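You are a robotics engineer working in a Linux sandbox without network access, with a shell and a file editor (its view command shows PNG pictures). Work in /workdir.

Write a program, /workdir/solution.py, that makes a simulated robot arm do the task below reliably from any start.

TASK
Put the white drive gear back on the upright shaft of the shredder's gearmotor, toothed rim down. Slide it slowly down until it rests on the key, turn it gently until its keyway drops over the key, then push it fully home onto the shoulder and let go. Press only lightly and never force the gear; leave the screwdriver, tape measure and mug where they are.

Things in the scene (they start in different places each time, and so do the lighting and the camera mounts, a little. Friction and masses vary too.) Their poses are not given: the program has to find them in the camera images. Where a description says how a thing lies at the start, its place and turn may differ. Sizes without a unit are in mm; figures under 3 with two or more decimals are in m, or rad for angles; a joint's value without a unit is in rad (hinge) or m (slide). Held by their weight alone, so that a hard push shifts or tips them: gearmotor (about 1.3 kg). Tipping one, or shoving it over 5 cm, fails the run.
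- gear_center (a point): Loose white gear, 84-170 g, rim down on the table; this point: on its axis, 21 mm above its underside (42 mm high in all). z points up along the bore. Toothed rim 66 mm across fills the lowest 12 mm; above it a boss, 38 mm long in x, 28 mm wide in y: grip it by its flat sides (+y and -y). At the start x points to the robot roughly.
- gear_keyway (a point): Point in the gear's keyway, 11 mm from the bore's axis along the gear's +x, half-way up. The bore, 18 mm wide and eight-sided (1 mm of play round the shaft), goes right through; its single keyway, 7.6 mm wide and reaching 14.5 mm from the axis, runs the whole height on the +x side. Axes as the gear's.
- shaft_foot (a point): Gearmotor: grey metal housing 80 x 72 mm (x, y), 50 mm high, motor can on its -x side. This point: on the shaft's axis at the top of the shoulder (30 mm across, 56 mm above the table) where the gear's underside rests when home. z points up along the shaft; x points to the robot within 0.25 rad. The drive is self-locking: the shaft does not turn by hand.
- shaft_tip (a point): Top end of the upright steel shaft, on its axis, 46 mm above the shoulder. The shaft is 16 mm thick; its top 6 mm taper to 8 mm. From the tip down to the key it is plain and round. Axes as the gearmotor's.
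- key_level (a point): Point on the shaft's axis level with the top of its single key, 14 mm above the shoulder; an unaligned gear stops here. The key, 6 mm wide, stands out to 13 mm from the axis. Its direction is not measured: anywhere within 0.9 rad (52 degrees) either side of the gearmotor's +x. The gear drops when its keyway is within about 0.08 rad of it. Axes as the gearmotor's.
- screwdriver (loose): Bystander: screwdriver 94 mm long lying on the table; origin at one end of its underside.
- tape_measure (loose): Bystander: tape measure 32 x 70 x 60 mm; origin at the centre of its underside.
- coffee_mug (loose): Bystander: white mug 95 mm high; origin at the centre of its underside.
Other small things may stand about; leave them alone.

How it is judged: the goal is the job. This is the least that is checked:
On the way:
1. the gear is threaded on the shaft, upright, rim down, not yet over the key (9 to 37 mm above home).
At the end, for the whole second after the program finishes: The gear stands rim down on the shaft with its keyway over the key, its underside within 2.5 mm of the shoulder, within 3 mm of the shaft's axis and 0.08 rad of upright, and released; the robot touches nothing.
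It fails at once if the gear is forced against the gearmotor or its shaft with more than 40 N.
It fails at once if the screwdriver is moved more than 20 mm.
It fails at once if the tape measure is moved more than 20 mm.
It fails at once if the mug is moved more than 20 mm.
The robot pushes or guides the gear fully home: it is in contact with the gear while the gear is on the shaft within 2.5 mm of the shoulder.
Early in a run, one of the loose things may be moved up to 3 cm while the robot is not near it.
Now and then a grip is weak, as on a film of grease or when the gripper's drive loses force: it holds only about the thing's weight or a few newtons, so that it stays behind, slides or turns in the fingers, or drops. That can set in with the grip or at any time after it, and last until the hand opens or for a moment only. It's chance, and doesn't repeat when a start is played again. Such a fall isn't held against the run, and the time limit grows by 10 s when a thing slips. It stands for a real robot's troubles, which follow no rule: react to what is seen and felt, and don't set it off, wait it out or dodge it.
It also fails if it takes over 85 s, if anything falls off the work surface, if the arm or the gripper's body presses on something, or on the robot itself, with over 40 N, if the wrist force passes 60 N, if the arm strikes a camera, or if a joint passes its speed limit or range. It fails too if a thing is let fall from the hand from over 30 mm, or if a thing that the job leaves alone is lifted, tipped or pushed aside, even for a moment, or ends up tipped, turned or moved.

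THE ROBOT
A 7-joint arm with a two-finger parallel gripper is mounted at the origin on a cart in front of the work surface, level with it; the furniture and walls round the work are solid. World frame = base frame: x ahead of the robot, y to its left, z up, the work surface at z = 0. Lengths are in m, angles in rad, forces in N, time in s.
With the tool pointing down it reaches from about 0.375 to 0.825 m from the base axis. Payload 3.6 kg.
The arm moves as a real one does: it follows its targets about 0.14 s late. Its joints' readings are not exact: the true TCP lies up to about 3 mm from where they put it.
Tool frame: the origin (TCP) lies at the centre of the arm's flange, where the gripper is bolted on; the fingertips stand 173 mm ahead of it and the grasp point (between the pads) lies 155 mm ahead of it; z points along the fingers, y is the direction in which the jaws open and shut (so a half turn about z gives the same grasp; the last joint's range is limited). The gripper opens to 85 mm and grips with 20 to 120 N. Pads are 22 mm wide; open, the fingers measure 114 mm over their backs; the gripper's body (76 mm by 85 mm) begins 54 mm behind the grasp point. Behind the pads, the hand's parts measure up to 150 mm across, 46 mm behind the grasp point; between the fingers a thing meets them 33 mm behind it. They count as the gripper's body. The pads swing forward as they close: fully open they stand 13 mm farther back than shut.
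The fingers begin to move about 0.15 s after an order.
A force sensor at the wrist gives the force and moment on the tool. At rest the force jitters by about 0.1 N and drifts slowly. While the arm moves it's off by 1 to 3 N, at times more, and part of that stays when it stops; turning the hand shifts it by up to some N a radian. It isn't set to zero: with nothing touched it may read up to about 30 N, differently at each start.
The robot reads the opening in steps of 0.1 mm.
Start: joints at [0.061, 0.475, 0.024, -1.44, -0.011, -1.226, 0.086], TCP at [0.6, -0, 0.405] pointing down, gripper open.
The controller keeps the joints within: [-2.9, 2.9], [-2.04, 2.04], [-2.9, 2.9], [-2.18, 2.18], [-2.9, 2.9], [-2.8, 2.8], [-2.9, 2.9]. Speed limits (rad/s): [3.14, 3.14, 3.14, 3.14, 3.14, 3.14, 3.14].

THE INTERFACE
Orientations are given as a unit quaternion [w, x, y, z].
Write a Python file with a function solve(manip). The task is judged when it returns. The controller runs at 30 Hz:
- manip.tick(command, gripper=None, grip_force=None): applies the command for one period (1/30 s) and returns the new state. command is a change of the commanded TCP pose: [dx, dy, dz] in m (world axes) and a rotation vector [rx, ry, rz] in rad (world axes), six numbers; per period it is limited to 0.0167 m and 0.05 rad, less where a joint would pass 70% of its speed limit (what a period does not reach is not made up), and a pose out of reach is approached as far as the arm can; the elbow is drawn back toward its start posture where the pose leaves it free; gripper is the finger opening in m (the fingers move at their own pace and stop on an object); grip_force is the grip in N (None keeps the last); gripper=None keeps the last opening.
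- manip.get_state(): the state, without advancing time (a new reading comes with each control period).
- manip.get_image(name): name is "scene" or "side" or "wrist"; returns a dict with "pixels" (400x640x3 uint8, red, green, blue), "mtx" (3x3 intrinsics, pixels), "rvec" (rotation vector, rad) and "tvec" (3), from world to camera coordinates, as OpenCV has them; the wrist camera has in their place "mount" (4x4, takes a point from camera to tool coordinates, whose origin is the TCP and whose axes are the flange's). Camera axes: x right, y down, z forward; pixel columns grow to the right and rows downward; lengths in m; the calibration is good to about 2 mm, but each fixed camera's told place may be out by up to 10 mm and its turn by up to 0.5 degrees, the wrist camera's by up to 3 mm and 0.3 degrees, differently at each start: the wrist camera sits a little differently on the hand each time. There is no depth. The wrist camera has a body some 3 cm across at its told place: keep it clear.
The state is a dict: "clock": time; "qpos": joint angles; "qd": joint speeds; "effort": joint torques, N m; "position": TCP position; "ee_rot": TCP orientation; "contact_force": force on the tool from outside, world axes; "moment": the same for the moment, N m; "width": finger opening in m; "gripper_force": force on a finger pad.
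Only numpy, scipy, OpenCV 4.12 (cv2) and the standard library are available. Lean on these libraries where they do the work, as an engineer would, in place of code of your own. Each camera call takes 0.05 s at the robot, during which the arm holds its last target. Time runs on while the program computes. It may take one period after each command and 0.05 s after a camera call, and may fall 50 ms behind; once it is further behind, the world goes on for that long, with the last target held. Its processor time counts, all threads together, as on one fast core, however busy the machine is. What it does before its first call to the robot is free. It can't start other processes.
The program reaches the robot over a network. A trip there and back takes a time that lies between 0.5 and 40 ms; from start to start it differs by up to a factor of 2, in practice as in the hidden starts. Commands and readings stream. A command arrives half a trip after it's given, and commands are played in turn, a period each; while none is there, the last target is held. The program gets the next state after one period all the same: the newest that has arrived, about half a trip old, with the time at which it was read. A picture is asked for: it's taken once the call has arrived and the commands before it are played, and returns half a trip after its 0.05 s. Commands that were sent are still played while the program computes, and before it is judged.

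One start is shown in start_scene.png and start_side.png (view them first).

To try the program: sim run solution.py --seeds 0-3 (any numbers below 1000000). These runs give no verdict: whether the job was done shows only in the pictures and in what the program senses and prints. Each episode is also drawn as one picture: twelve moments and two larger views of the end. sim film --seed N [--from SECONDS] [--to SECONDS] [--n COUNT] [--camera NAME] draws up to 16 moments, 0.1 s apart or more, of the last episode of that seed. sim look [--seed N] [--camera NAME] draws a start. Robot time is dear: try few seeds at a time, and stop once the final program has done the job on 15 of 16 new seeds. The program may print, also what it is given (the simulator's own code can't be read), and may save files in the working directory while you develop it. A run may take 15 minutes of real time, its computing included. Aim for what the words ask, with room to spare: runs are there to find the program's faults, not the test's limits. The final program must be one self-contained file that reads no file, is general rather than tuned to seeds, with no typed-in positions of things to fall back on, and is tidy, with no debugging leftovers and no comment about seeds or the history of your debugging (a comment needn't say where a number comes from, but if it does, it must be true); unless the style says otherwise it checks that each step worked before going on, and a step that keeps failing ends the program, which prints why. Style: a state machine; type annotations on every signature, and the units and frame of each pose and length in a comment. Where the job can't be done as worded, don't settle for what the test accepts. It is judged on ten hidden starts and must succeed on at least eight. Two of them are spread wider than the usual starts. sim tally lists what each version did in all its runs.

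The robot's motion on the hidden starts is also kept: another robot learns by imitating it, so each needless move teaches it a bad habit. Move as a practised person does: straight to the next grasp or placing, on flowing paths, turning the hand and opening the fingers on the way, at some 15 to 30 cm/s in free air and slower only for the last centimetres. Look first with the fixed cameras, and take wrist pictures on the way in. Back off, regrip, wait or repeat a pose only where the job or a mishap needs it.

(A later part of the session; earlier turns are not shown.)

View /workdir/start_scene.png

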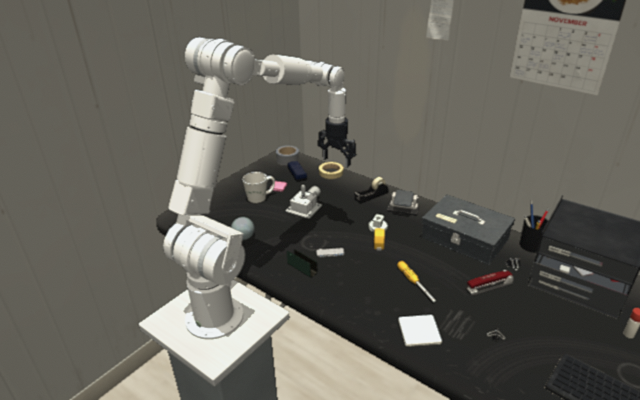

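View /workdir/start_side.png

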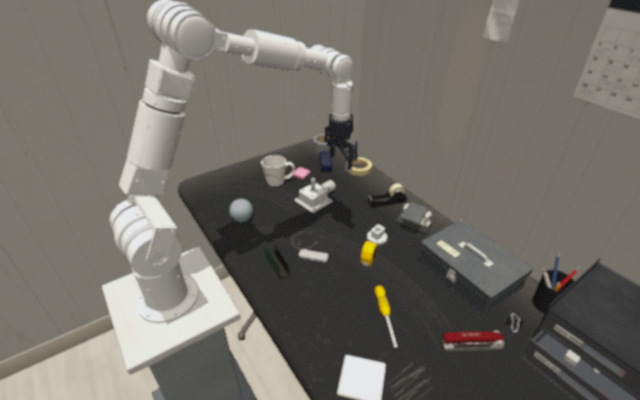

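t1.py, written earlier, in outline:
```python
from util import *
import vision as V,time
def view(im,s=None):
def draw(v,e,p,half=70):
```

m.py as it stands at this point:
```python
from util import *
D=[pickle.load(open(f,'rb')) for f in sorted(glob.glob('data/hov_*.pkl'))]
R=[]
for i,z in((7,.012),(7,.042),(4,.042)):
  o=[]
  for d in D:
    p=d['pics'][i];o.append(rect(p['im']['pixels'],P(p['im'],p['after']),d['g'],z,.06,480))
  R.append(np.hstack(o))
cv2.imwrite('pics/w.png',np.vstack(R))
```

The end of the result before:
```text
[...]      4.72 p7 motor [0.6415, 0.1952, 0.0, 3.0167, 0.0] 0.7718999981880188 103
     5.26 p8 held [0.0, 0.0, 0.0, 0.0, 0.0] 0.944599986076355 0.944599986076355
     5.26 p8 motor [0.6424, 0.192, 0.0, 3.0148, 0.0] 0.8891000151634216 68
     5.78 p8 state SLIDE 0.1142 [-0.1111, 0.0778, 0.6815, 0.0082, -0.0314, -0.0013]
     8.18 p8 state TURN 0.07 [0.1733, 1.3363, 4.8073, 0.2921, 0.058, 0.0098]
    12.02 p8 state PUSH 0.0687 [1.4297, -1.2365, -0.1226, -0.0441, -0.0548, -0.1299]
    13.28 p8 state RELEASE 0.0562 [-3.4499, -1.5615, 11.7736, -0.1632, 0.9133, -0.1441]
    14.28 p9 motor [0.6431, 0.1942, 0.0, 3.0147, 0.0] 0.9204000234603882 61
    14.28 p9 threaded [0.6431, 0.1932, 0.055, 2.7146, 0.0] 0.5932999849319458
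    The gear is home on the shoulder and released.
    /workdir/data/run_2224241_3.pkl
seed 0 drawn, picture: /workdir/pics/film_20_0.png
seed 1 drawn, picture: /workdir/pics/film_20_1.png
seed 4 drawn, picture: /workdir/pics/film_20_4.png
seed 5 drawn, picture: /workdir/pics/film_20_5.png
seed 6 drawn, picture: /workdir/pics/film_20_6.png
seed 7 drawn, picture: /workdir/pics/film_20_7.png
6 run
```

```bash
cd /workdir; python3 show.py 0 data/run_2224418_6.pkl data/run_2224241_3.pkl data/run_2224024_1.pkl data/run_2223999_2.pkl
```

View /workdir/pics/w.png

View /workdir/pics/s.png

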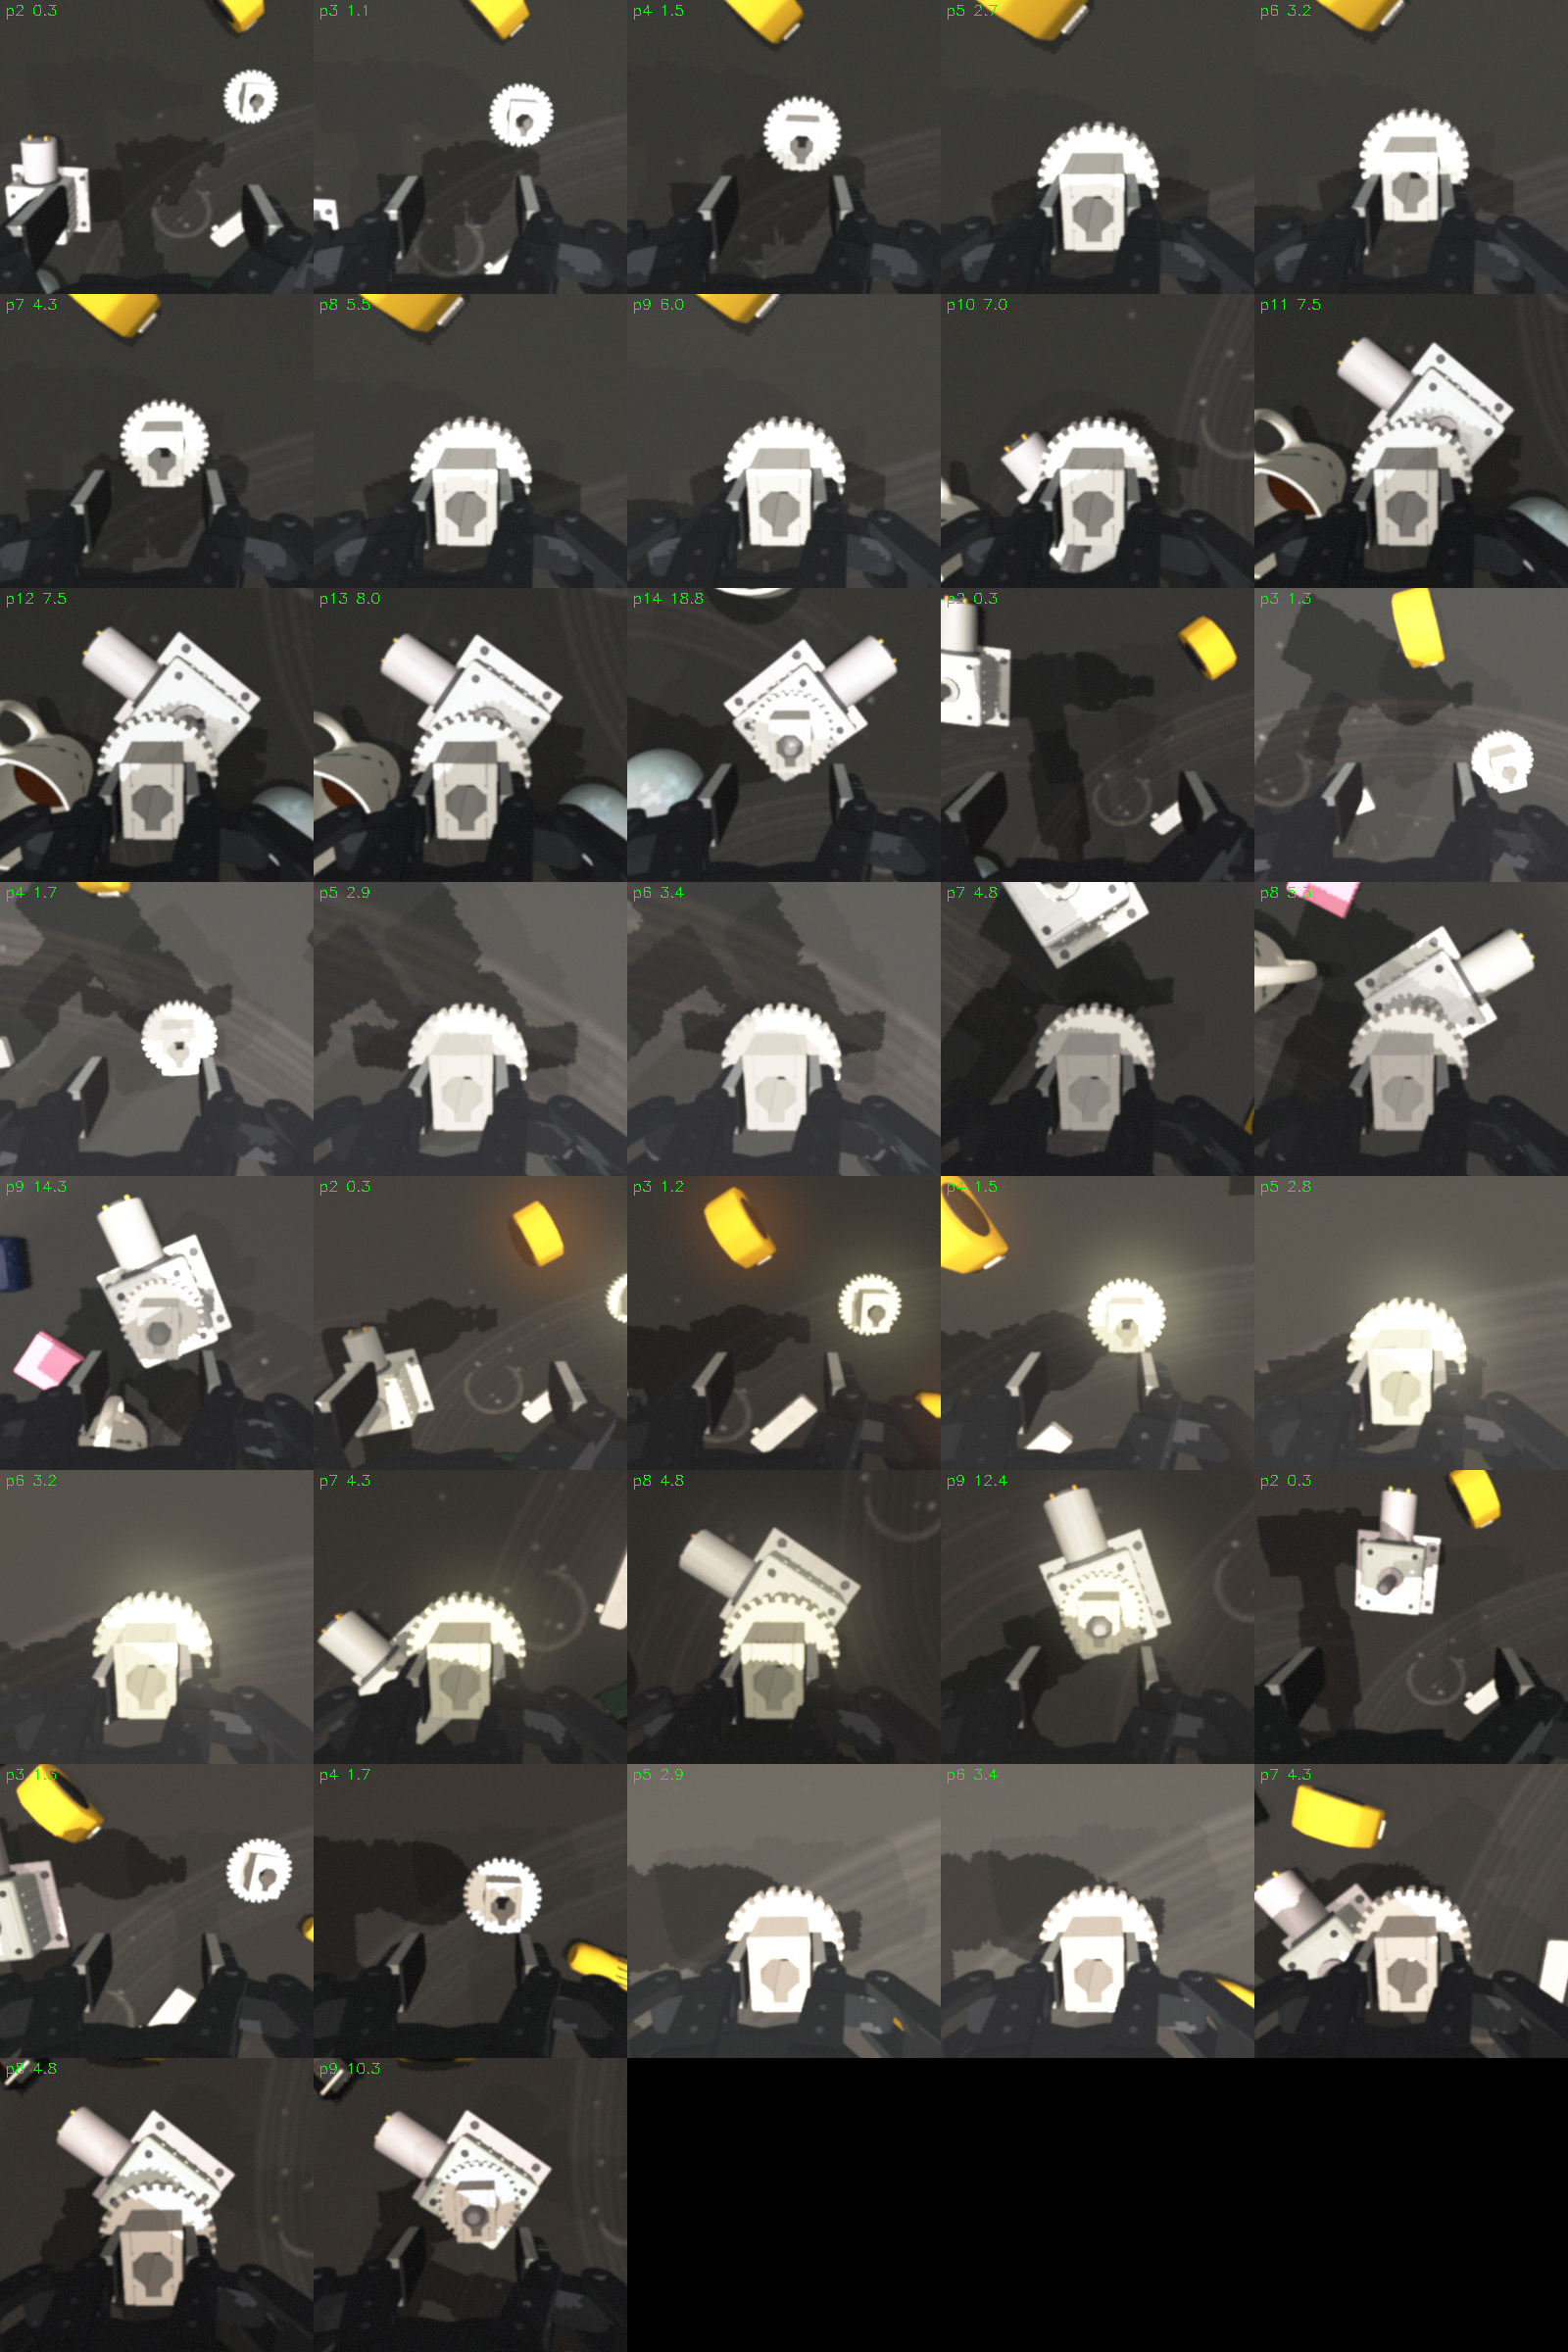

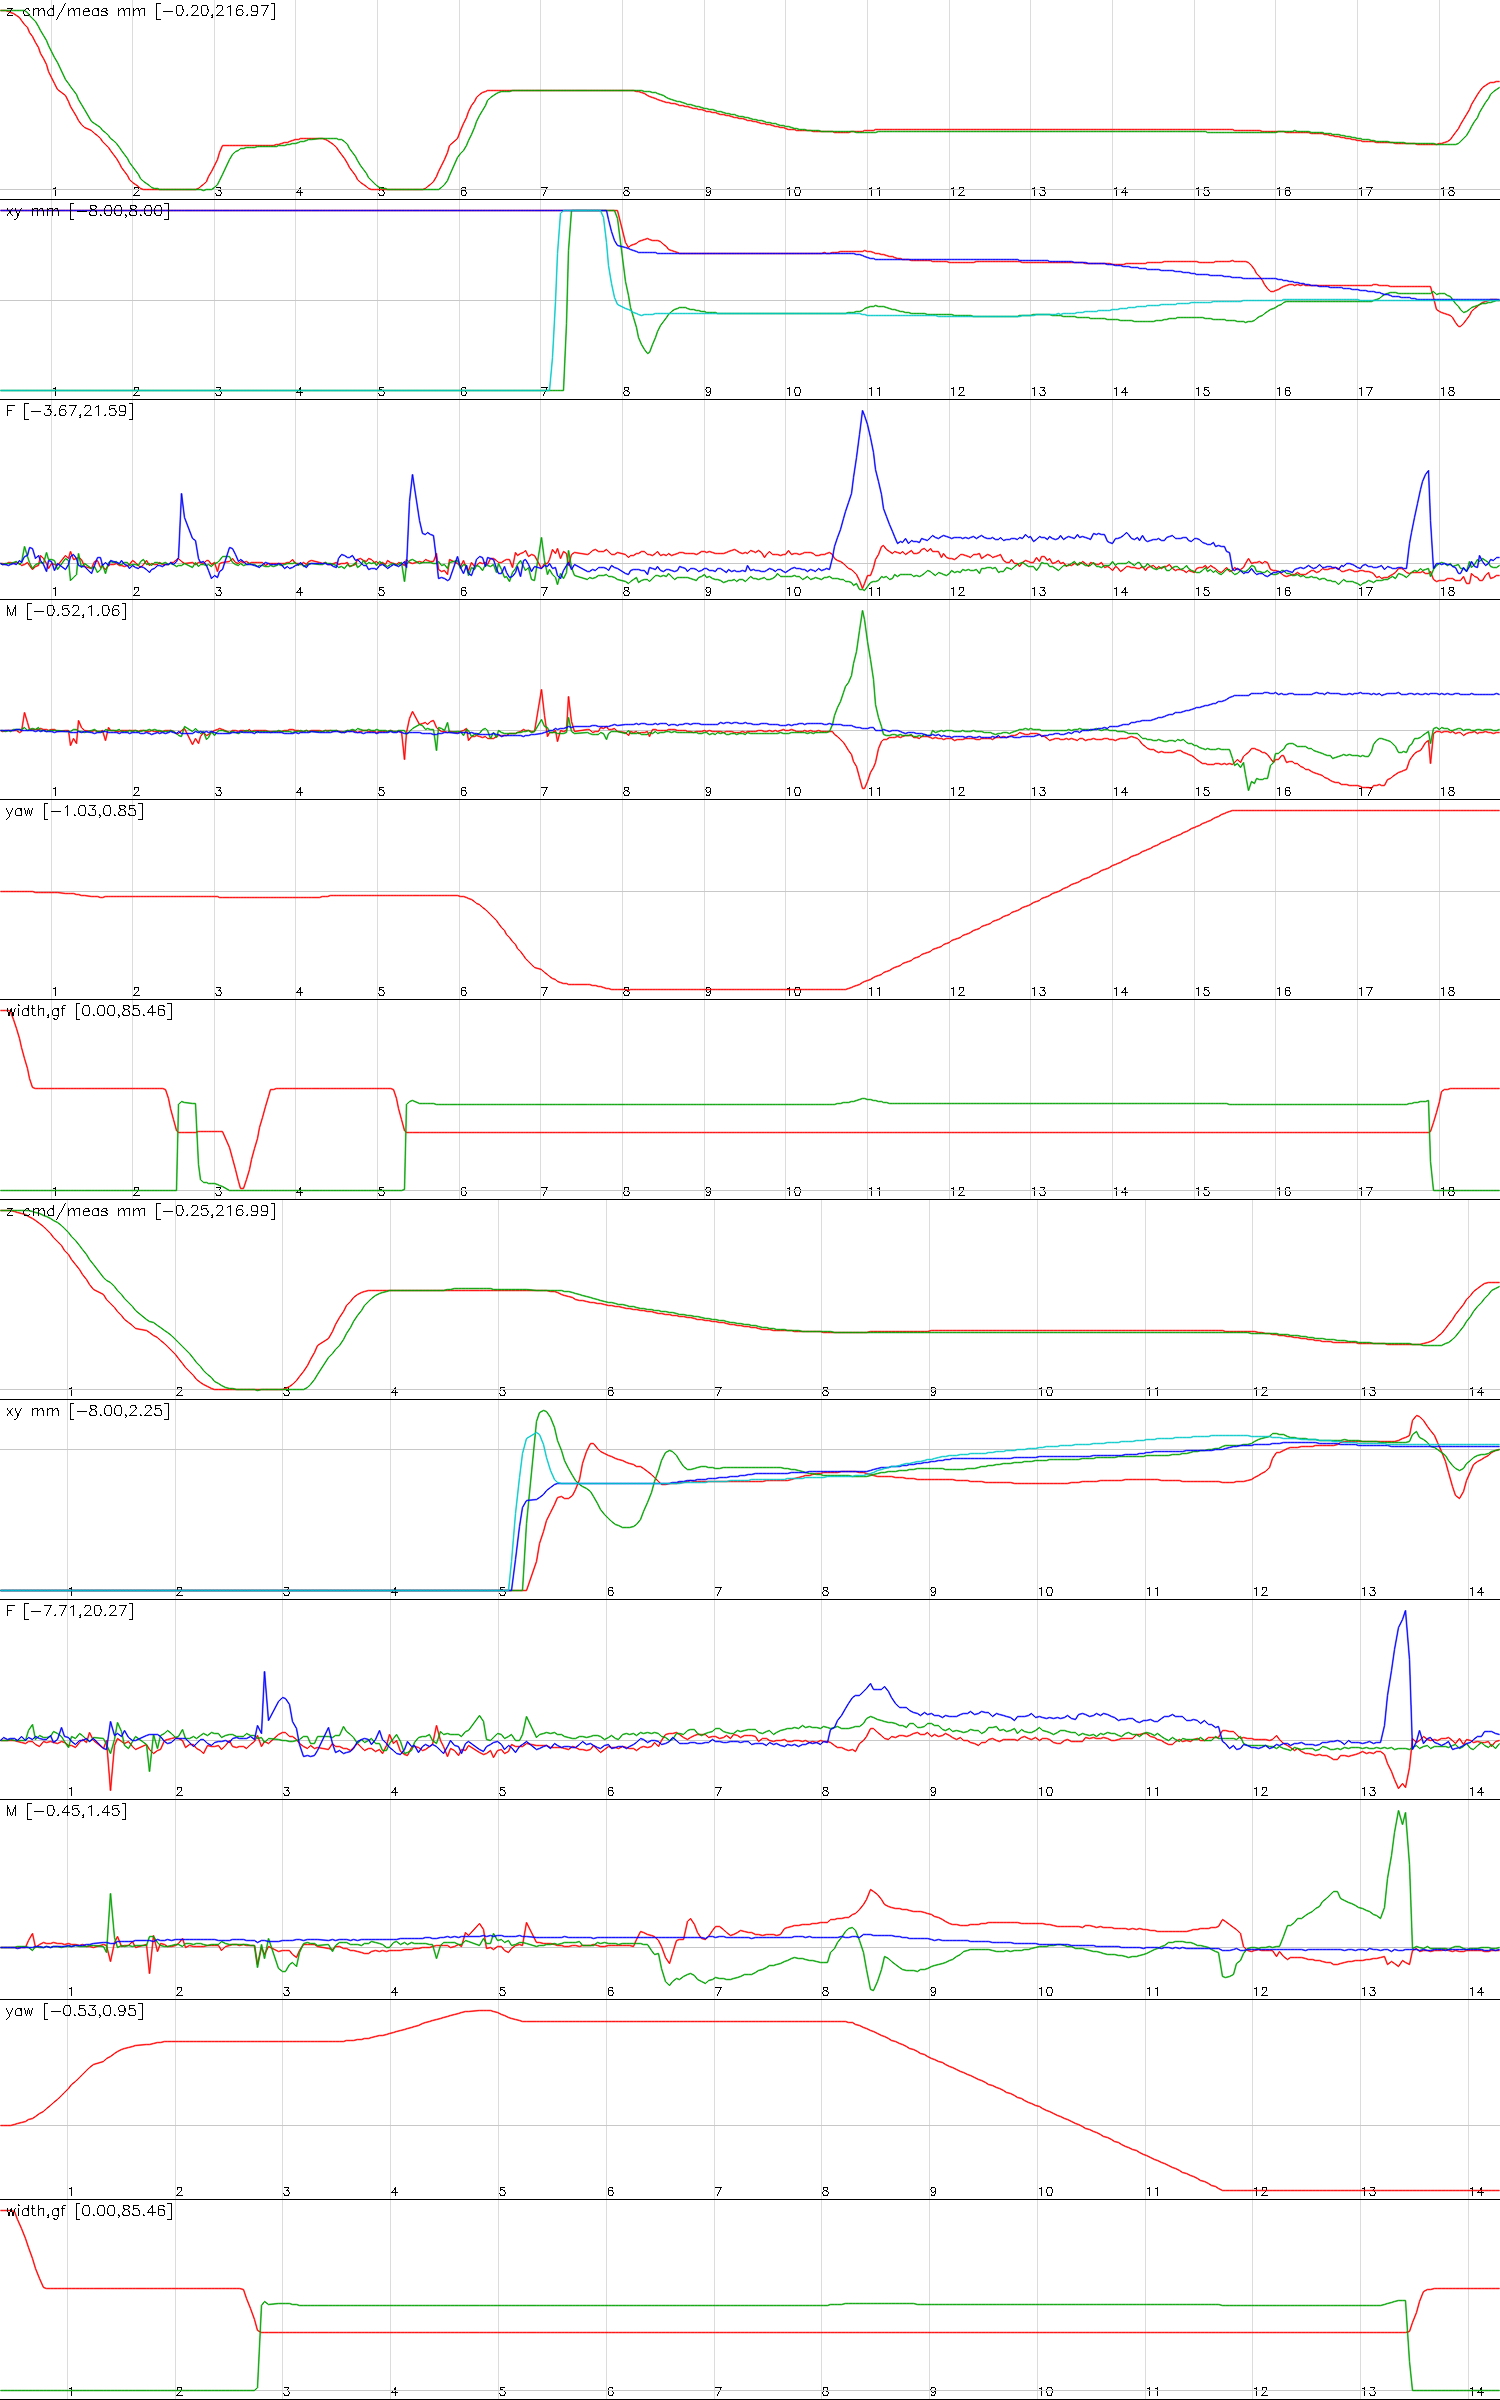

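```bash
cd /workdir; cat > m.py <<'E'
from t1 import *
for f,a,b in(('data/run_2224418_6.pkl',9.9,11.4),('data/run_2224241_3.pkl',12.5,13.6),('data/run_2224418_6.pkl',2.5,3.2)):
    d=pickle.load(open(f,'rb'));F0=d['log'][0][1]['contact_force']
    for c,s in d['log']:
        if a<s['clock']<b:print(f"{s['clock']:.2f} {c[2]*1e3-188:.2f} {s['position'][2]*1e3-188:.2f}",np.round(s['contact_force']-F0,1),round(s['gripper_force'],1),s['width'])
    print()
E
python3 m.py
```

```text
9.93 75.35 78.08 [ 1.1 -1.8 -0.7] 40.4 0.02727
9.97 74.62 77.36 [ 1.3 -1.8 -1. ] 40.4 0.02727
10.00 73.89 76.62 [ 1.4 -1.8 -1.2] 40.4 0.02727
10.03 73.23 75.89 [ 1.8 -1.8 -1. ] 40.4 0.02727
10.07 72.72 75.17 [ 1.3 -1.8 -0.6] 40.4 0.02727
10.10 72.34 74.45 [ 1.4 -1.6 -0.5] 40.4 0.02727
10.13 72.05 73.78 [ 1.5 -1.7 -0.6] 40.4 0.02727
10.17 71.82 73.19 [ 1.4 -1.8 -0.6] 40.4 0.02727
10.20 71.65 72.70 [ 1.5 -2.1 -0.8] 40.4 0.02727
10.23 71.48 72.29 [ 1.6 -2.1 -0.8] 40.4 0.02727
10.27 71.32 71.95 [ 1.6 -1.8 -1. ] 40.4 0.02727
10.30 71.15 71.68 [ 1.6 -2.2 -0.8] 40.4 0.02727
10.33 70.98 71.45 [ 1.5 -2.  -0.9] 40.4 0.02727
10.37 70.82 71.25 [ 1.1 -2.  -1.1] 40.4 0.02727
10.40 70.65 71.07 [ 1.2 -2.1 -0.7] 40.4 0.02727
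10.43 70.48 70.89 [ 1.3 -2.2 -0.9] 40.4 0.02727
10.47 70.32 70.72 [ 1.3 -1.9 -0.8] 40.4 0.02727
10.50 70.15 70.55 [ 1.5 -1.9 -0.6] 40.4 0.02727
10.53 69.99 70.38 [ 1.6 -1.8 -0.8] 40.4 0.02727
10.57 69.82 70.23 [ 1.3 -2.1  1. ] 40.6 0.02727
10.60 69.70 70.19 [ 0.8 -2.   2.5] 40.8 0.02727
10.63 69.61 70.14 [ 0.5 -2.1  3.7] 41.0 0.02727
10.67 69.55 70.10 [ 0.3 -2.2  4.9] 41.2 0.02727
10.70 69.59 70.05 [ 0.  -2.2  6.4] 41.3 0.027405
10.73 69.67 70.00 [-0.2 -2.5  7.3] 41.5 0.027405
10.77 69.77 69.96 [-0.7 -2.5  8.5] 41.7 0.027405
10.80 69.92 69.91 [-0.8 -2.6  9.9] 41.8 0.027405
10.83 70.10 69.84 [-1.  -3.  12.1] 42.1 0.027405
10.87 70.35 69.75 [-1.5 -2.8 14.9] 42.5 0.027405
10.90 70.61 69.65 [-2.3 -3.6 18.2] 42.9 0.027405
10.93 70.88 69.53 [-3.4 -3.6 21.6] 43.4 0.027405
10.97 71.15 69.50 [-2.7 -3.7 20.8] 43.4 0.027405
11.00 71.41 69.52 [-1.6 -3.2 19.5] 43.2 0.027405
11.03 71.68 69.58 [-1.6 -2.6 17.7] 42.9 0.027405
11.07 71.95 69.64 [-0.6 -2.5 15.6] 42.6 0.027405
11.10 72.21 69.72 [ 0.5 -2.5 13.2] 42.3 0.027405
11.13 72.48 69.79 [ 1.3 -2.3 11.6] 42.0 0.027405
11.17 72.71 69.85 [ 2.4 -1.8  9.7] 41.8 0.027405
11.20 72.89 69.91 [ 2.6 -1.9  7.8] 41.6 0.027405
11.23 73.01 69.96 [ 2.  -1.7  6.6] 41.4 0.02727
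11.27 73.10 70.00 [ 1.7 -2.2  5.5] 41.3 0.02727
11.30 73.15 70.03 [ 1.4 -2.   4.6] 41.2 0.02727
11.33 73.17 70.04 [ 1.7 -1.5  3.8] 41.1 0.02727
11.37 73.18 70.07 [ 1.6 -1.8  2.9] 41.0 0.02727

12.52 60.94 63.42 [-2.  -1.3 -0.6] 40.1 0.027405
12.55 60.35 62.93 [-2.1 -1.3 -0.7] 40.1 0.027405
12.58 59.76 62.46 [-2.3 -1.6 -0.8] 40.1 0.027405
12.62 59.17 62.00 [-2.1 -1.4 -0.6] 40.1 0.027405
12.65 58.59 61.55 [-2.4 -0.9 -0.3] 40.1 0.027405
12.68 58.15 61.11 [-2.3 -1.  -0.3] 40.1 0.027405
12.72 57.82 60.67 [-2.7 -1.3 -0.2] 40.1 0.027405
12.75 57.56 60.26 [-2.9 -1.4 -0.2] 40.1 0.027405
12.78 57.36 59.86 [-3.  -1.2 -0.1] 40.1 0.027405
12.82 57.20 59.43 [-2.3 -1.4 -0.1] 40.1 0.027405
12.85 57.04 58.95 [-2.4 -1.1 -0.6] 40.1 0.027405
12.88 56.88 58.52 [-2.5 -1.2 -0. ] 40.1 0.027405
12.92 56.72 58.13 [-2.4 -1.1 -0.2] 40.1 0.027405
12.95 56.56 57.79 [-2.3 -1.  -0.4] 40.1 0.027405
12.98 56.40 57.49 [-2.1 -1.1 -0.4] 40.1 0.027405
13.02 56.24 57.21 [-1.7 -1.3 -0.4] 40.1 0.027405
13.05 56.08 56.95 [-2.  -1.1 -0.4] 40.1 0.027405
13.08 55.92 56.70 [-1.9 -1.3 -0.2] 40.1 0.027405
13.12 55.76 56.46 [-2.1 -1.2 -0.4] 40.1 0.027405
13.15 55.60 56.22 [-1.8 -1.  -0.4] 40.1 0.027405
13.18 55.44 55.99 [-1.7 -1.2 -0.3] 40.1 0.027405
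13.22 55.28 55.93 [-2.1 -1.2  2.3] 40.5 0.027405
13.25 55.16 55.89 [-3.7 -1.2  7. ] 41.1 0.027405
13.28 55.08 55.85 [-4.8 -1.1 10.9] 41.6 0.027405
13.32 55.08 55.82 [-6.1 -1.4 14.2] 42.0 0.027405
13.35 55.08 55.78 [-7.4 -1.3 17.6] 42.4 0.027405
13.38 55.08 55.77 [-6.6 -1.3 18.8] 42.5 0.027405
13.42 55.08 55.75 [-7.4 -1.3 20.3] 42.7 0.027405
13.45 55.08 55.66 [-4.2 -1.4 12.5] 13.5 0.027945
13.48 55.08 54.34 [ 0.4 -1.2 -1.3] 0.0 0.03213
13.52 55.08 54.06 [-0.4 -0.8 -0.1] 0.0 0.03699
13.55 55.14 54.23 [ 0.  -1.3  1.6] 0.0 0.04185
13.58 55.54 53.66 [ 0.6 -1.  -0.6] 0.0 0.04671

2.53 -0.00 -0.04 [ 0.6 -0.4  0.4] 0.0 0.028485
2.57 -0.00 0.17 [ 0.7 -0.3  0.9] 40.5 0.02727
2.60 -0.00 0.08 [ 0.3 -0.2  9.8] 42.0 0.02727
2.63 -0.00 0.09 [0.1 0.1 6.5] 41.6 0.02727
2.73 0.07 0.01 [ 0.2 -0.5  3.6] 41.2 0.02727
2.77 0.51 0.01 [-0.1  0.2  3.3] 41.1 0.02727
2.80 1.63 -0.14 [ 0.2 -0.4  0.8] 12.1 0.02781
2.83 3.61 -0.18 [ 0.2 -0.2  0.2] 5.0 0.027945
2.87 6.60 -0.20 [ 0.  -0.1  0.3] 3.6 0.027945
2.90 10.64 -0.19 [ 0.5 -0.2 -0.2] 3.4 0.027945
2.93 15.74 -0.12 [ 0.5 -0.1 -1. ] 3.3 0.027945
2.97 21.82 0.76 [-0.2 -0.3 -2.1] 3.2 0.027945
3.00 28.79 3.01 [ 0.2 -0.  -1.7] 3.0 0.027945
3.03 36.50 6.61 [-1.   0.2 -1.9] 2.6 0.027945
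3.07 44.78 11.67 [ 0.1  0.5 -1.1] 2.2 0.027945
3.10 53.44 17.90 [ 0.1  1.  -0.7] 1.7 0.027945
3.19 53.41 37.19 [0.4 1.1 2.3] 0.0 0.02025
```

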